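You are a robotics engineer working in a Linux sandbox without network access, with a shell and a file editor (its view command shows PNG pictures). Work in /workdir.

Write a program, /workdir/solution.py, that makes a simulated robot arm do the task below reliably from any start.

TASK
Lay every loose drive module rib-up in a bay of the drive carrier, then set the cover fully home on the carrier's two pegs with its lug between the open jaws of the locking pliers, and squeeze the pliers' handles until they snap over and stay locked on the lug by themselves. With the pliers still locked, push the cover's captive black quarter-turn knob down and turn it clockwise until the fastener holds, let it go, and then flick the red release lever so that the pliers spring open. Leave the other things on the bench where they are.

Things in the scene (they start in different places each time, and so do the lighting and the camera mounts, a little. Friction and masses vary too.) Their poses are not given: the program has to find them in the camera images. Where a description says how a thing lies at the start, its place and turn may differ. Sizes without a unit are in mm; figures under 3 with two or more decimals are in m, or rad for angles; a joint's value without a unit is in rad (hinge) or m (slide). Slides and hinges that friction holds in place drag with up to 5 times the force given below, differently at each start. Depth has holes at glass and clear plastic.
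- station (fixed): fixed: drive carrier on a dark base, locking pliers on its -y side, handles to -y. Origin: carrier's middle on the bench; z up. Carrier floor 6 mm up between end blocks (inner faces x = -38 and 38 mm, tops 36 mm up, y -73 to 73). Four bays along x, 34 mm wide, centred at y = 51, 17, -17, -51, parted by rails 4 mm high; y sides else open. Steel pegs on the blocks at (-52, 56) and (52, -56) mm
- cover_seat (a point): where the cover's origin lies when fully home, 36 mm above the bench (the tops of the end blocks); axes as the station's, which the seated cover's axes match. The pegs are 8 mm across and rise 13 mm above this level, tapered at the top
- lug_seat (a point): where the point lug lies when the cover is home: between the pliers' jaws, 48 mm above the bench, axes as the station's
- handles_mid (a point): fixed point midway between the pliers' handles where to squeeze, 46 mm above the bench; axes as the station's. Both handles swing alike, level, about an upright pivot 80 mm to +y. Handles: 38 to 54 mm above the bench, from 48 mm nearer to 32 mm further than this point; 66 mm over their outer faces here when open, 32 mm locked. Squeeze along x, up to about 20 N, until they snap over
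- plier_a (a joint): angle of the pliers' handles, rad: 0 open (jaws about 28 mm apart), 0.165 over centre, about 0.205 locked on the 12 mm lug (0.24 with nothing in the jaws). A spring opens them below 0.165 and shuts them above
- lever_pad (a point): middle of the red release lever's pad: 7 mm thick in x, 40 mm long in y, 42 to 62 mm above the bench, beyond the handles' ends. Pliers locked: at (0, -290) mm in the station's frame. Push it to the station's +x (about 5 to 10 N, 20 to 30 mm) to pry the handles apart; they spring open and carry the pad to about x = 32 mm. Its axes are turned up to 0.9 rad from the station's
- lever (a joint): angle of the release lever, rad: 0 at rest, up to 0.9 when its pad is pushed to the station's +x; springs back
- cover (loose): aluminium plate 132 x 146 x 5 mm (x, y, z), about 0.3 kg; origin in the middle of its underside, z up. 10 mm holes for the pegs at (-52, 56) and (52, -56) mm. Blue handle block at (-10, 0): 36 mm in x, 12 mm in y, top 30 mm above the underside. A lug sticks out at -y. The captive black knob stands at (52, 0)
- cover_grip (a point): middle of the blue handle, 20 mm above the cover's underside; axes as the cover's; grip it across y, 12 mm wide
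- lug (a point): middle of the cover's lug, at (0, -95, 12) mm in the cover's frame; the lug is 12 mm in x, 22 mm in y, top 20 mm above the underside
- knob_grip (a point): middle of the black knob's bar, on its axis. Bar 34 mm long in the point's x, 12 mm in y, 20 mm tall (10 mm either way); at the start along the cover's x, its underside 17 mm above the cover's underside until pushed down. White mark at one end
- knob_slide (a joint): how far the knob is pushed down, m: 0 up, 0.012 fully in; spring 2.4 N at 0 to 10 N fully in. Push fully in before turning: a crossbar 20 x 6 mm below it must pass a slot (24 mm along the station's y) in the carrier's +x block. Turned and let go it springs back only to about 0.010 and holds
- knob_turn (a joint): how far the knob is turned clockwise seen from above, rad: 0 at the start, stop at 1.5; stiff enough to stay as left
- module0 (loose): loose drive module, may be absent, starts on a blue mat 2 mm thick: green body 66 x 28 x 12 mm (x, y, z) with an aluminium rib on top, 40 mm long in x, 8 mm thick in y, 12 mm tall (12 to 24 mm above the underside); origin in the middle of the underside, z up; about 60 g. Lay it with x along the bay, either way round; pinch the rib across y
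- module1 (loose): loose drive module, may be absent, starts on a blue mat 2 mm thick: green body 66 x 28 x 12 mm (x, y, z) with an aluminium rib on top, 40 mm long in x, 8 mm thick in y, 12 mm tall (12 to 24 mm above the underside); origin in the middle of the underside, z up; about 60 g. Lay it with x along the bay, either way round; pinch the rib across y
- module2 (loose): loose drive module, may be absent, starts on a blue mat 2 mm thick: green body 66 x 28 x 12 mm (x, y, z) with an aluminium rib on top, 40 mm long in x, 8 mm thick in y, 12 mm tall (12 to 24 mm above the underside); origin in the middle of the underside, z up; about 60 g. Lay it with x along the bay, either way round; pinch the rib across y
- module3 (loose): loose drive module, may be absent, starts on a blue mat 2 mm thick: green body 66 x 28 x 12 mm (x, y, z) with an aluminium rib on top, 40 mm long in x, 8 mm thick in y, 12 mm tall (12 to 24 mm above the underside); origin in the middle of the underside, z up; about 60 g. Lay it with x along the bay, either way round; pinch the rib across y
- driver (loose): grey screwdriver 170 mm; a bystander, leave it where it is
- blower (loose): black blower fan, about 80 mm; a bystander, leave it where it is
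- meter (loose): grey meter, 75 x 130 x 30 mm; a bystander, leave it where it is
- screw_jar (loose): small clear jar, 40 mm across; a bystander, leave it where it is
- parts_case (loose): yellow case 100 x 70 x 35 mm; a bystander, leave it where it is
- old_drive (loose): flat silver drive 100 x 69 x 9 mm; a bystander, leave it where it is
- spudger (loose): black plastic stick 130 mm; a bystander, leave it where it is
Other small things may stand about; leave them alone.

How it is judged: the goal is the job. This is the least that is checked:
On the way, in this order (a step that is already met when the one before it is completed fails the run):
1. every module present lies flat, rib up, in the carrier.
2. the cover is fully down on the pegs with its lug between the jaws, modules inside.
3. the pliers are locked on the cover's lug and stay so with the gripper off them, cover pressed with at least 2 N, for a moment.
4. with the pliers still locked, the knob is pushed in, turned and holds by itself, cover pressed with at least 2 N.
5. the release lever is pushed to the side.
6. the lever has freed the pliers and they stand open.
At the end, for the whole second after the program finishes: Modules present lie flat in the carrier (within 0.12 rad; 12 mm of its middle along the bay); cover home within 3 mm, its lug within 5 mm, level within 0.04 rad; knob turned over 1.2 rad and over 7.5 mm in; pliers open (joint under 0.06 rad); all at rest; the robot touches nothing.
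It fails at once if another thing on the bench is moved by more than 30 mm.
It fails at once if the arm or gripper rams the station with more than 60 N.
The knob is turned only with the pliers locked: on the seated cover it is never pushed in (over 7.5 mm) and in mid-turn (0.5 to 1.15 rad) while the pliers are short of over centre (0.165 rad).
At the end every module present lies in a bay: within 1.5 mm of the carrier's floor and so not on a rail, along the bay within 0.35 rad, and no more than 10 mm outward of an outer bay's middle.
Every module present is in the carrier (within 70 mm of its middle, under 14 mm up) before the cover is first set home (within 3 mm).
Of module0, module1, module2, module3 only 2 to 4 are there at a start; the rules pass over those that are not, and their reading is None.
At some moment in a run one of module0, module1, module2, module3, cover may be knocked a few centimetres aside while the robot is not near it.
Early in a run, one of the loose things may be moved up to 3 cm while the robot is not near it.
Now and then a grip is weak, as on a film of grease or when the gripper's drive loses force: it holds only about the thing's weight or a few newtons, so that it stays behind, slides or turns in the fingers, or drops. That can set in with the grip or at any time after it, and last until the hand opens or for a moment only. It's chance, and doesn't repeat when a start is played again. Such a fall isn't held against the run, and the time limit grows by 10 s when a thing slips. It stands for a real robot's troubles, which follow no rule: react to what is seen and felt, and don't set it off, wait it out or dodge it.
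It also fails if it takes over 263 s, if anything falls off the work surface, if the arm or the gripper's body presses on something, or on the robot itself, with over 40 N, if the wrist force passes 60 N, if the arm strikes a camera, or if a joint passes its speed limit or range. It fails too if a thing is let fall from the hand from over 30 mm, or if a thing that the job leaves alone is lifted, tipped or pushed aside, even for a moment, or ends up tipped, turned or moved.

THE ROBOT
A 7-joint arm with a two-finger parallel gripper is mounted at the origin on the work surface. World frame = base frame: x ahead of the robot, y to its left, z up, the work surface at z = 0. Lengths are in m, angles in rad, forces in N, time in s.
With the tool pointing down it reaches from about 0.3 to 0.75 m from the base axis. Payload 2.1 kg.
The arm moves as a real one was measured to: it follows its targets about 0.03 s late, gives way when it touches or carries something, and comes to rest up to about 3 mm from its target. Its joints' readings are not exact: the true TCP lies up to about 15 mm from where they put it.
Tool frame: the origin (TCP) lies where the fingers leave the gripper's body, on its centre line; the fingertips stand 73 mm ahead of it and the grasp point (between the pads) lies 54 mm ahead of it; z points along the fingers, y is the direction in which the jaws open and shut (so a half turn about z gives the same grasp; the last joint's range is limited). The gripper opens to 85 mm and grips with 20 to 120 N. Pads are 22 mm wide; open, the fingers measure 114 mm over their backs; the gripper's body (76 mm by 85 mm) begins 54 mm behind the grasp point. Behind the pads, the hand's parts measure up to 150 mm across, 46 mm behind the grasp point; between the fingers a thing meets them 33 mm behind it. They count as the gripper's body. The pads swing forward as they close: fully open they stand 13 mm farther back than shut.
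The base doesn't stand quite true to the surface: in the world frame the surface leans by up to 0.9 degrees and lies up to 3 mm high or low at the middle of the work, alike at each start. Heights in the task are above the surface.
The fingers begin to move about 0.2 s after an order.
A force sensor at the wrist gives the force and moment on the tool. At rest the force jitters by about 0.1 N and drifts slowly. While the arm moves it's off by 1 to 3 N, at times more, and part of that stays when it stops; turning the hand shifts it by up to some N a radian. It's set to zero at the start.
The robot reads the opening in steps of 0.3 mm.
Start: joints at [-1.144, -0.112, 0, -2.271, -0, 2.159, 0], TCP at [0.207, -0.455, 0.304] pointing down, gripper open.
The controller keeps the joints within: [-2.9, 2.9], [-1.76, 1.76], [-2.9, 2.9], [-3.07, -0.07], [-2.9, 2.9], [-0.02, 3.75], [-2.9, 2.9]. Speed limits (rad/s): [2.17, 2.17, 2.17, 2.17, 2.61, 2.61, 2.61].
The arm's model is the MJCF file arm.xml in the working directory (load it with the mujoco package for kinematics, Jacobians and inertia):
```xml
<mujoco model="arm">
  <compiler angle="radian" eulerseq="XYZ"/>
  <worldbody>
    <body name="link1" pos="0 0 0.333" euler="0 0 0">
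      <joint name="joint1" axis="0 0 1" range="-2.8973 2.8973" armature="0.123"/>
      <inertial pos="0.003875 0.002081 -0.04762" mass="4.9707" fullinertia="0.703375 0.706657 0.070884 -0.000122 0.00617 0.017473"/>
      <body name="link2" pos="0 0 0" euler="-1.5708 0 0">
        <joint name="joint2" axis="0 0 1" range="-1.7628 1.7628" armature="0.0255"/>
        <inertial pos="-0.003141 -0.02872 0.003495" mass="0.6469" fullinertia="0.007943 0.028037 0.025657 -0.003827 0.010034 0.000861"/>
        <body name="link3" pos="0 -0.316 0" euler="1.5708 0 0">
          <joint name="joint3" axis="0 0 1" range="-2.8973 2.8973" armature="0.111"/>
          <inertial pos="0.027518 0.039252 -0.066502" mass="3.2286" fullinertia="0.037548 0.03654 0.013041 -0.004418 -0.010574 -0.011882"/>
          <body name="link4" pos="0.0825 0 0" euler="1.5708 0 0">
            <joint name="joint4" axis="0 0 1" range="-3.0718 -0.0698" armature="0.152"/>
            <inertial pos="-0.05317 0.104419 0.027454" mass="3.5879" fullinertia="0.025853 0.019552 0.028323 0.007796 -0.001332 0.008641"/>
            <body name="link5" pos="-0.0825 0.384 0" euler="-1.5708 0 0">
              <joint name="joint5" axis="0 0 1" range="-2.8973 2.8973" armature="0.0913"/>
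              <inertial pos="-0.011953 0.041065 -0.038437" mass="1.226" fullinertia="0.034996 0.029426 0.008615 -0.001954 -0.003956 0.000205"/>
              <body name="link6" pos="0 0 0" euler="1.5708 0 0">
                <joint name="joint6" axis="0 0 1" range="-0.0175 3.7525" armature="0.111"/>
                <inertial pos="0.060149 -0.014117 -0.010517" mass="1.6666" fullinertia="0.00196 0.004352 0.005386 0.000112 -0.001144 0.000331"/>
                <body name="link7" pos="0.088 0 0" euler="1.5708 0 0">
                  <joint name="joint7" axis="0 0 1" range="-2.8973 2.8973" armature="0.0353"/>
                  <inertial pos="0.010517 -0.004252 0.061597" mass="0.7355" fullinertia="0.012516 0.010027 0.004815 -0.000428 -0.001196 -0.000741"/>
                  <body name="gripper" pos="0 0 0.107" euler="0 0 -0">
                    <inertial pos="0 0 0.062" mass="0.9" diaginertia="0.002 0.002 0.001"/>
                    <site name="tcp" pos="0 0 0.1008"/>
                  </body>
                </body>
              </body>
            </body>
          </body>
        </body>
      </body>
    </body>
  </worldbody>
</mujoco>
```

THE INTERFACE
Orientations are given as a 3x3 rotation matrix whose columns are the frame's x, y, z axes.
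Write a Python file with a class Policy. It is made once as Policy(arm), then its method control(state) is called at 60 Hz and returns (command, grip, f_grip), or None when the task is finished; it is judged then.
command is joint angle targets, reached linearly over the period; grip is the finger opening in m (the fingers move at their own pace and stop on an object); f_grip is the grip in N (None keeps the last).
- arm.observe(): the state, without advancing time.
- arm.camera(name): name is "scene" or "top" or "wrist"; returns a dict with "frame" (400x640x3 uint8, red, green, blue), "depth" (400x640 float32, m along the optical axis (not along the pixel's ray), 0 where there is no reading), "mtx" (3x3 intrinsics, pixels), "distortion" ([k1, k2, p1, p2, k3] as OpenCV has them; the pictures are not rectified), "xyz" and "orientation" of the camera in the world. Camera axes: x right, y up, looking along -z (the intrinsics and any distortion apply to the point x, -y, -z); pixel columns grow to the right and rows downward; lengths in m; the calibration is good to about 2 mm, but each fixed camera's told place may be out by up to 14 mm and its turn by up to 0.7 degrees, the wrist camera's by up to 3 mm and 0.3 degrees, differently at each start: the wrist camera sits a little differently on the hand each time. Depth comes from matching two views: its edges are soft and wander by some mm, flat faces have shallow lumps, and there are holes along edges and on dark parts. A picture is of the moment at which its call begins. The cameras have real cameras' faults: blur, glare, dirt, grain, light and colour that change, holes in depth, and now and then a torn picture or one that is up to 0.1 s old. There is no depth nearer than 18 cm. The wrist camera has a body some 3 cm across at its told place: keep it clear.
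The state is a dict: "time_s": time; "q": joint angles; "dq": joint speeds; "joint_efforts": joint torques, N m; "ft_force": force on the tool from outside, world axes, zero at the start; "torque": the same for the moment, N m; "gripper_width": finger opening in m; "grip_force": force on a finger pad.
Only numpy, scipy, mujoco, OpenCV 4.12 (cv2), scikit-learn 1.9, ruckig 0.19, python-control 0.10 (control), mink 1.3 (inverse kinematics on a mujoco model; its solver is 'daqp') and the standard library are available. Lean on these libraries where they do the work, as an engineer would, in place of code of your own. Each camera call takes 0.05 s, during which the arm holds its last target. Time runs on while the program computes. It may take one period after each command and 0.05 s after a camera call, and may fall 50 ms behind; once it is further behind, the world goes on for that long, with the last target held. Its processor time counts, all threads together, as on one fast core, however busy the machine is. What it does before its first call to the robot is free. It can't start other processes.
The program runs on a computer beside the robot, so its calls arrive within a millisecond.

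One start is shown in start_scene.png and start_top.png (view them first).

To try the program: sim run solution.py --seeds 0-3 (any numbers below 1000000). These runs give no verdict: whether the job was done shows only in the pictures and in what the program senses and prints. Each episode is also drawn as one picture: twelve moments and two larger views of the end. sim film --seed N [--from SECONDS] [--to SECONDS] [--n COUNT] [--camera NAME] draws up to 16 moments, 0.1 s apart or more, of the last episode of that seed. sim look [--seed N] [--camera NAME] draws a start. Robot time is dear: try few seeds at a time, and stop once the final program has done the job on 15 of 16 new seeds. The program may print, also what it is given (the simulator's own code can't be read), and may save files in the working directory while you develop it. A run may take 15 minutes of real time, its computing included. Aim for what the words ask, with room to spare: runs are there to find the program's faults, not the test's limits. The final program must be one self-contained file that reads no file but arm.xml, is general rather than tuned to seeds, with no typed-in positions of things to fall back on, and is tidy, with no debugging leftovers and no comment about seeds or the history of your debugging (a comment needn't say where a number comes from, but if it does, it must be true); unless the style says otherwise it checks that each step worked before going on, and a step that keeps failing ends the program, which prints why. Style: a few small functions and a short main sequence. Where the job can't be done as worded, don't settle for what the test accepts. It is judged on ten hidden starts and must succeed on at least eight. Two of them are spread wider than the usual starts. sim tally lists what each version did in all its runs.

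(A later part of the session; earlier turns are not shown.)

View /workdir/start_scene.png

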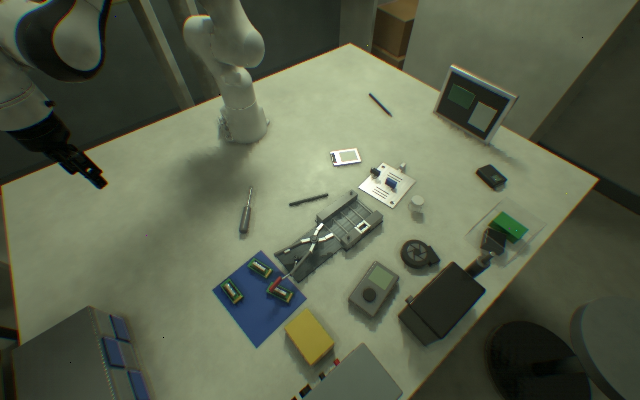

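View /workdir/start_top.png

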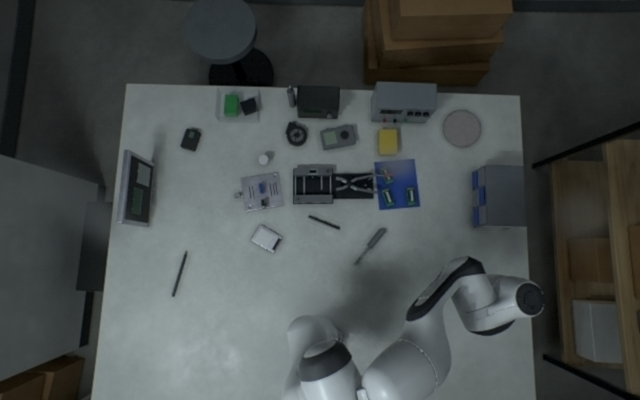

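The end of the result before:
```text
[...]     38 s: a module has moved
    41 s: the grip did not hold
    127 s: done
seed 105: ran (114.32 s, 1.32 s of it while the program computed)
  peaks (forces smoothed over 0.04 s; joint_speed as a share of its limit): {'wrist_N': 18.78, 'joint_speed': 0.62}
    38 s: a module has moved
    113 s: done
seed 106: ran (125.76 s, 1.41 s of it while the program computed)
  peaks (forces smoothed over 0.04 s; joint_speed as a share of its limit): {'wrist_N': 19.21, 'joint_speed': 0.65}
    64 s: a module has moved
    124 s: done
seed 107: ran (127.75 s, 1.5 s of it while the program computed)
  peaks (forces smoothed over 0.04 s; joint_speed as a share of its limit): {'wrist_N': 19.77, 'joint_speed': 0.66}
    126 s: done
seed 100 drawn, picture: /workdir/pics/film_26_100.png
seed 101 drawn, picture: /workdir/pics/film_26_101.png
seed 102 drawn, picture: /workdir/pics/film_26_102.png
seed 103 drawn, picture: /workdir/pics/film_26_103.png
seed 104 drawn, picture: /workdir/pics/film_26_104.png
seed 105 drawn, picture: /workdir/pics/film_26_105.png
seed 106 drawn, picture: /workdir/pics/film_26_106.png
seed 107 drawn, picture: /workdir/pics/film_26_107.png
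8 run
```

```bash
cd /workdir; sim film --seed 100 --from 79 --to 124 --n 16 --camera top; cat > ends.py <<'E'
import sys,glob,cv2,numpy as np
r=[]
for s in sys.argv[2:]:
    f=max(glob.glob(f'pics/film_{sys.argv[1]}_{s}.png'));im=cv2.imread(f)
    a=[cv2.resize(x[50:220,40:260],(492,380),interpolation=cv2.INTER_CUBIC) for x in(im[:225,:300],im[450:675,900:])]
    r.append(np.hstack(a+[cv2.resize(im[675:],(1013,380),interpolation=cv2.INTER_AREA)]));cv2.putText(r[-1],s,(5,30),0,1,(0,255,255),2)
for i in range(0,len(r),4):cv2.imwrite(f'm{i//4}.png',np.vstack(r[i:i+4]))
E
python ends.py 26 100 101 102 103 104 105 106 107; cp $(ls -t pics/* | head -1) m.png
```

View /workdir/m.png

View /workdir/m0.png

View /workdir/m1.png

```text
picture: /workdir/pics/part_0_100.png
```

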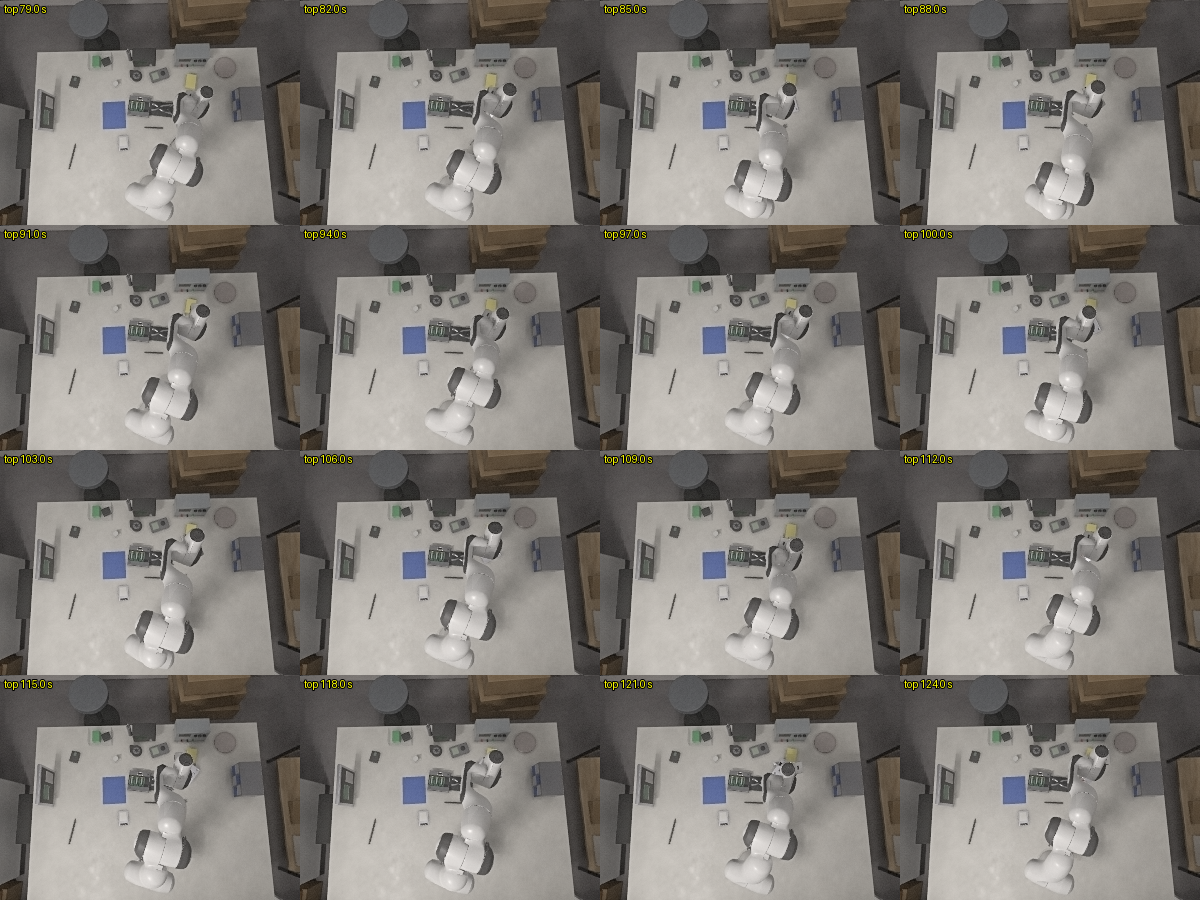

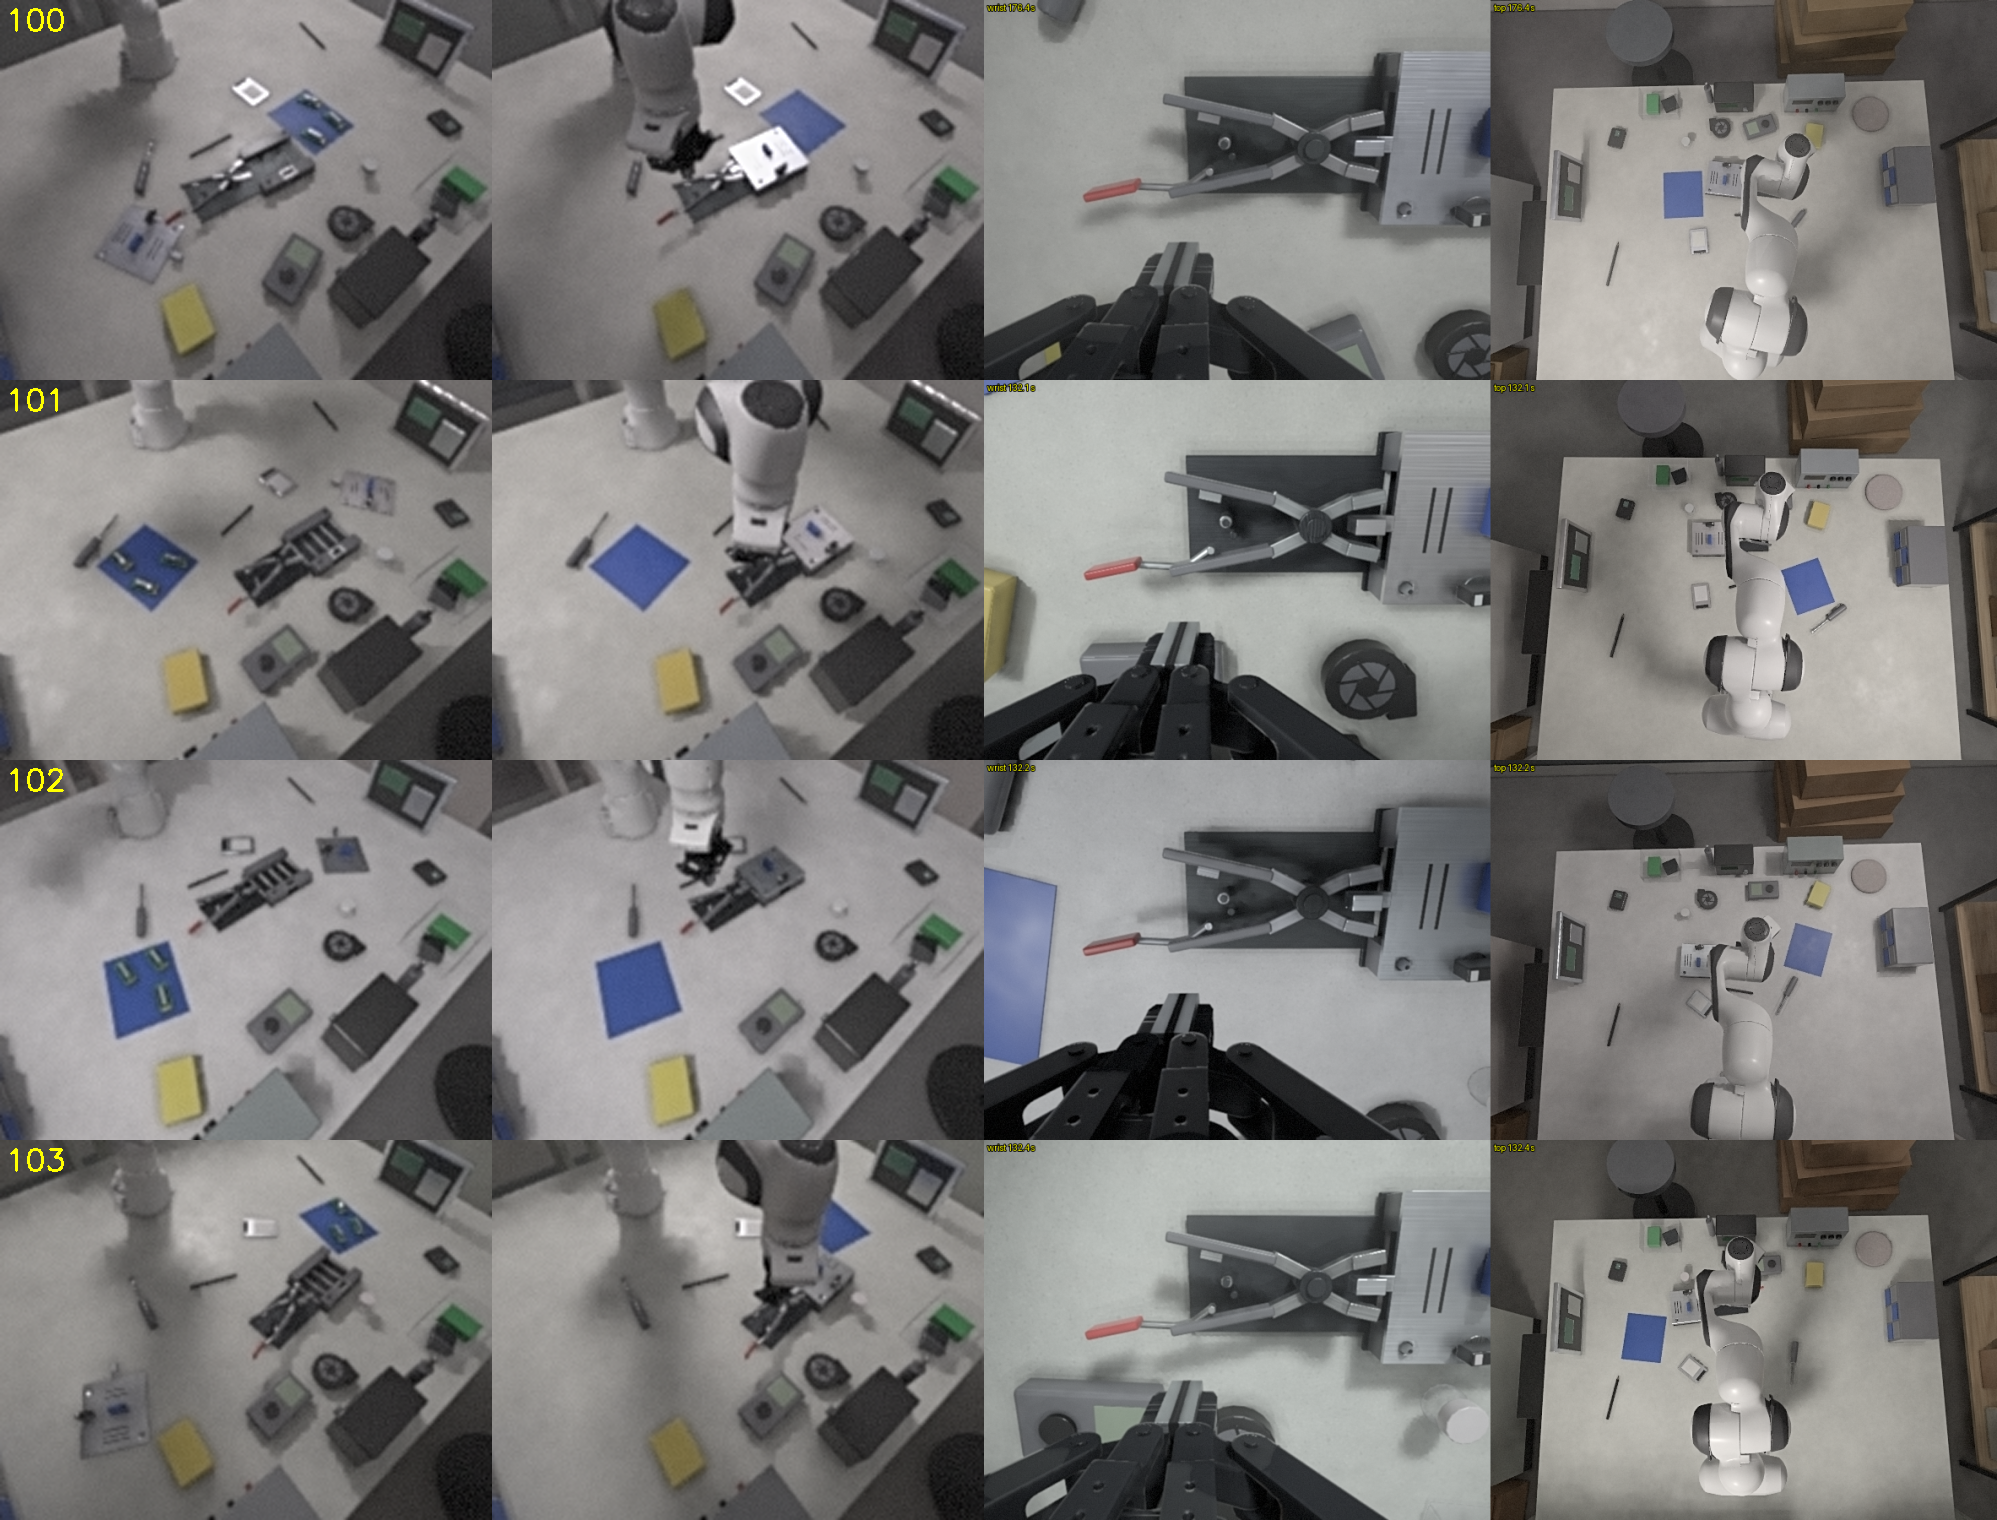

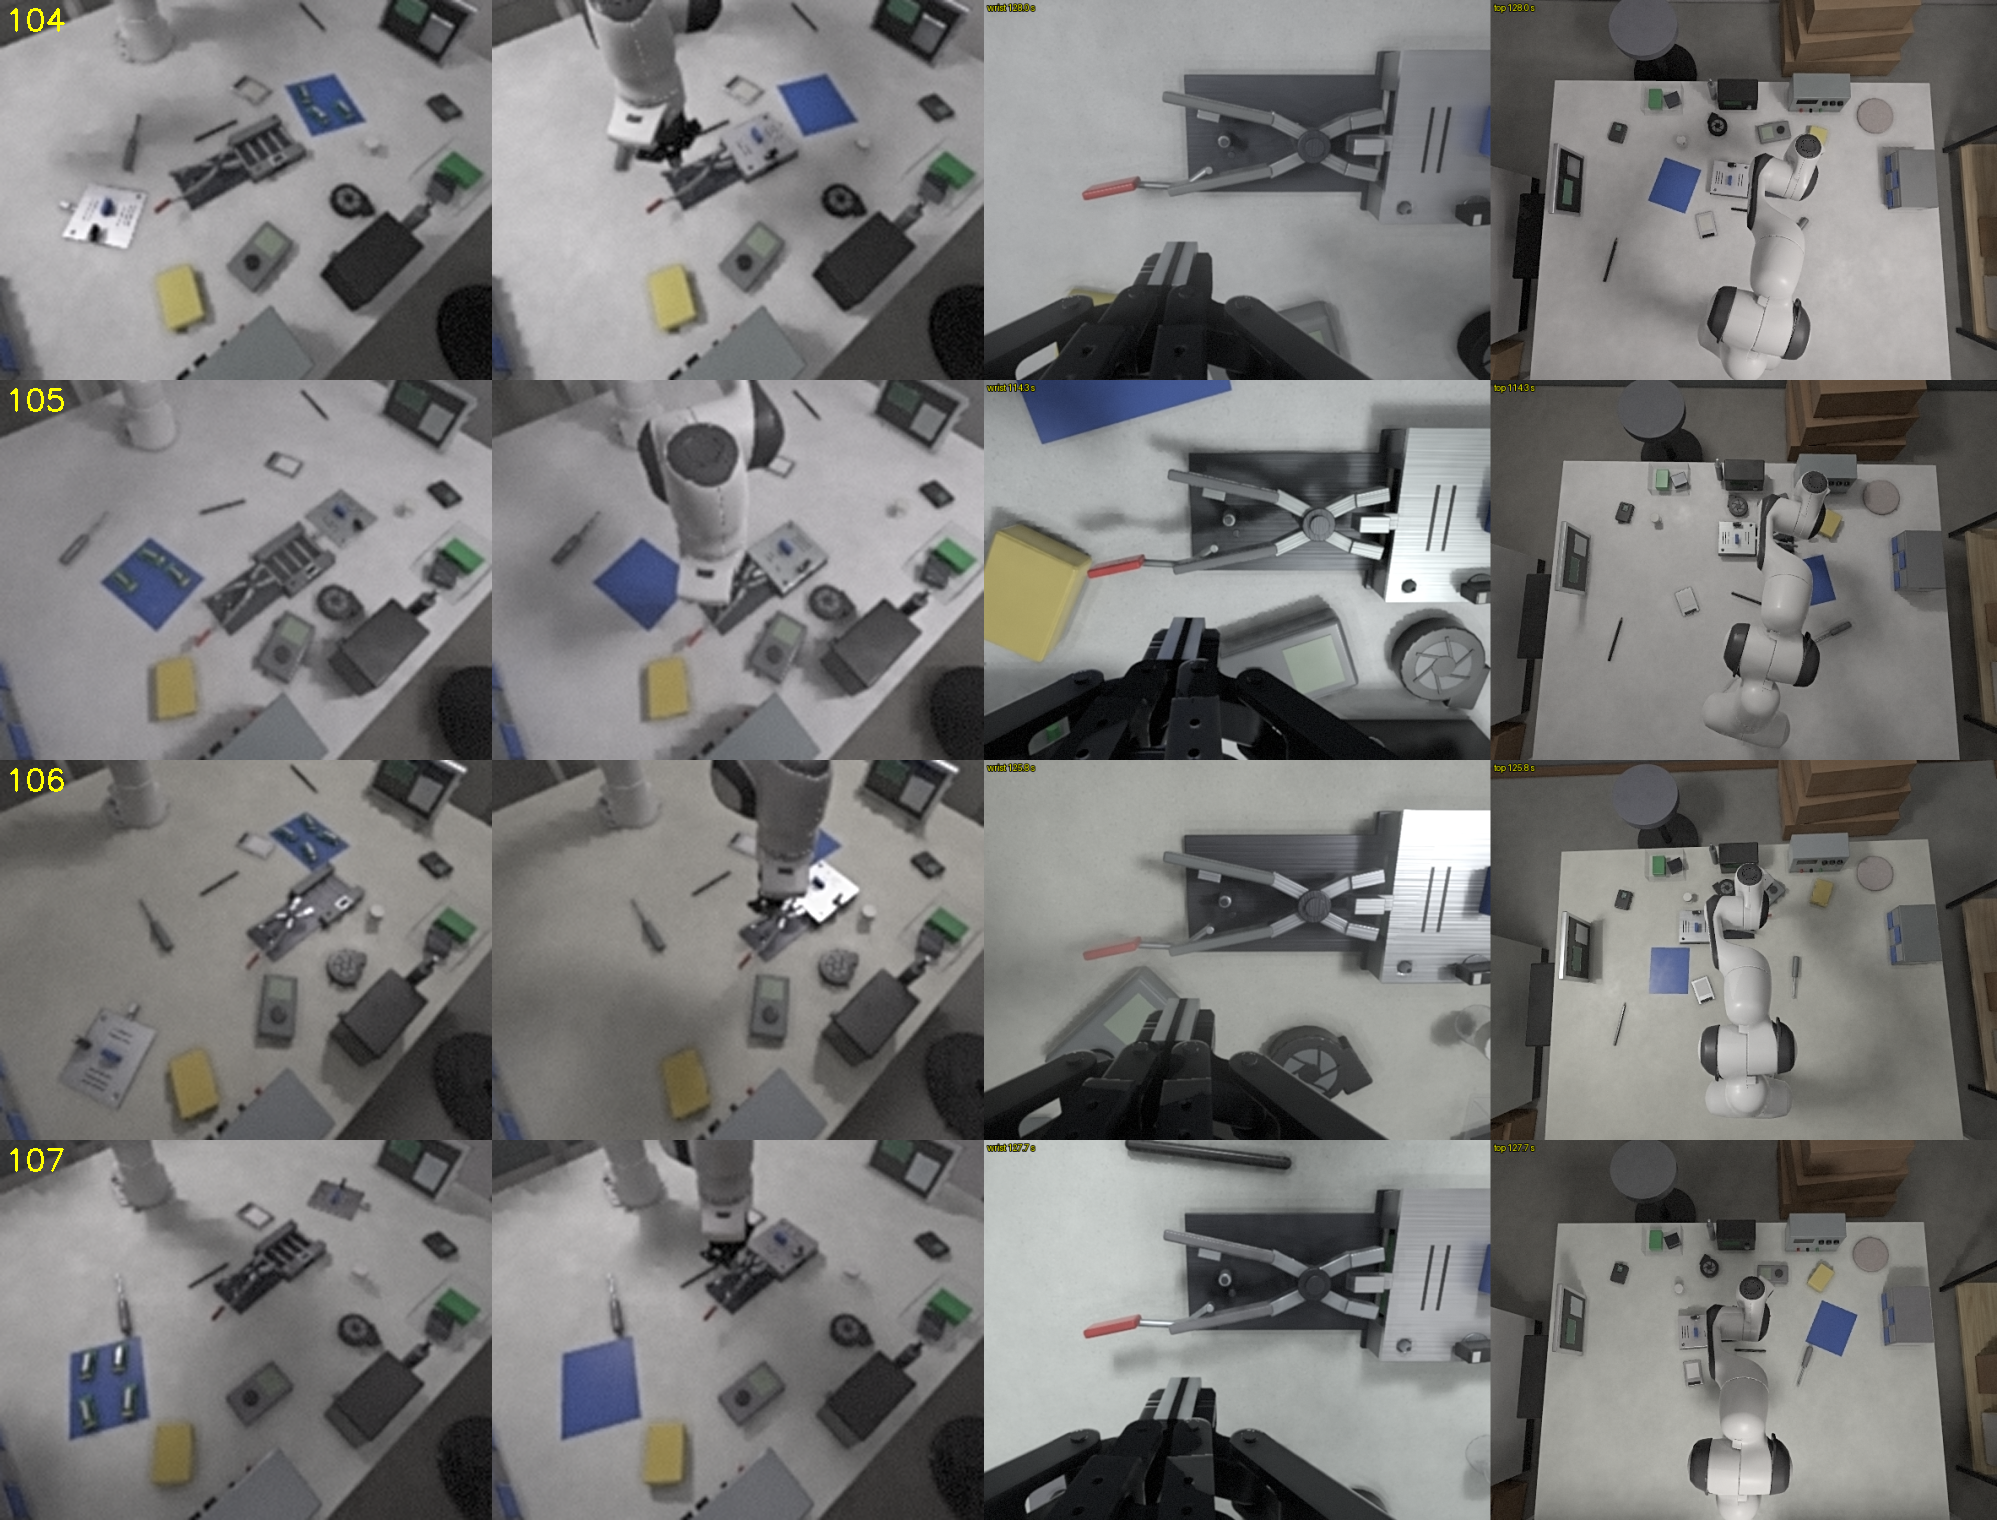

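```bash
cd /workdir; sim film --seed 100 --from 81 --to 84 --n 8 --camera wrist; cp $(ls -t pics/* | head -1) m.png; mkdir -p looks; time (for s in $(seq 200 299); do f=$(sim look --seed $s --camera top | cut -d' ' -f2); cp $f looks/$s.png || break; done)
cat > scan.py <<'E'
import cv2,glob,numpy as np
from scipy import ndimage as N
o=[]
for f in ['start_top.png']+sorted(glob.glob('looks/*')):
    im=cv2.imread(f);b,g,r=im.astype(float).transpose(2,0,1);R=cv2.GaussianBlur(r-g,None,1);R[:135]=R[270:]=R[:,:300]=R[:,460:]=-99
    R[g-b>15]=-99
    v,u=np.unravel_index(R.argmax(),R.shape);B=(b-np.maximum(r,g)>25);B[:,465:]=0
    d=N.distance_transform_edt(~B)[v,u];n=B[v-50:v+50,u-40:u+60].sum()
    o.append((d-(12 if n<200 else 0),f,cv2.putText(cv2.resize(im[v-45:v+45,u-55:u+55],None,fx=3.5,fy=3.5,interpolation=cv2.INTER_CUBIC),f[-7:-4],(5,25),0,.8,(0,255,255),2)))
o.sort(key=lambda x:x[0]);cv2.imwrite('m0.png',np.vstack([np.hstack([x[2] for x in o[i:i+5]]) for i in range(0,25,5)]))
E
python scan.py
```

View /workdir/m.png

View /workdir/m0.png

```text
picture: /workdir/pics/part_1_100.png

real	8m20.766s
user	0m4.343s
sys	0m1.248s
```

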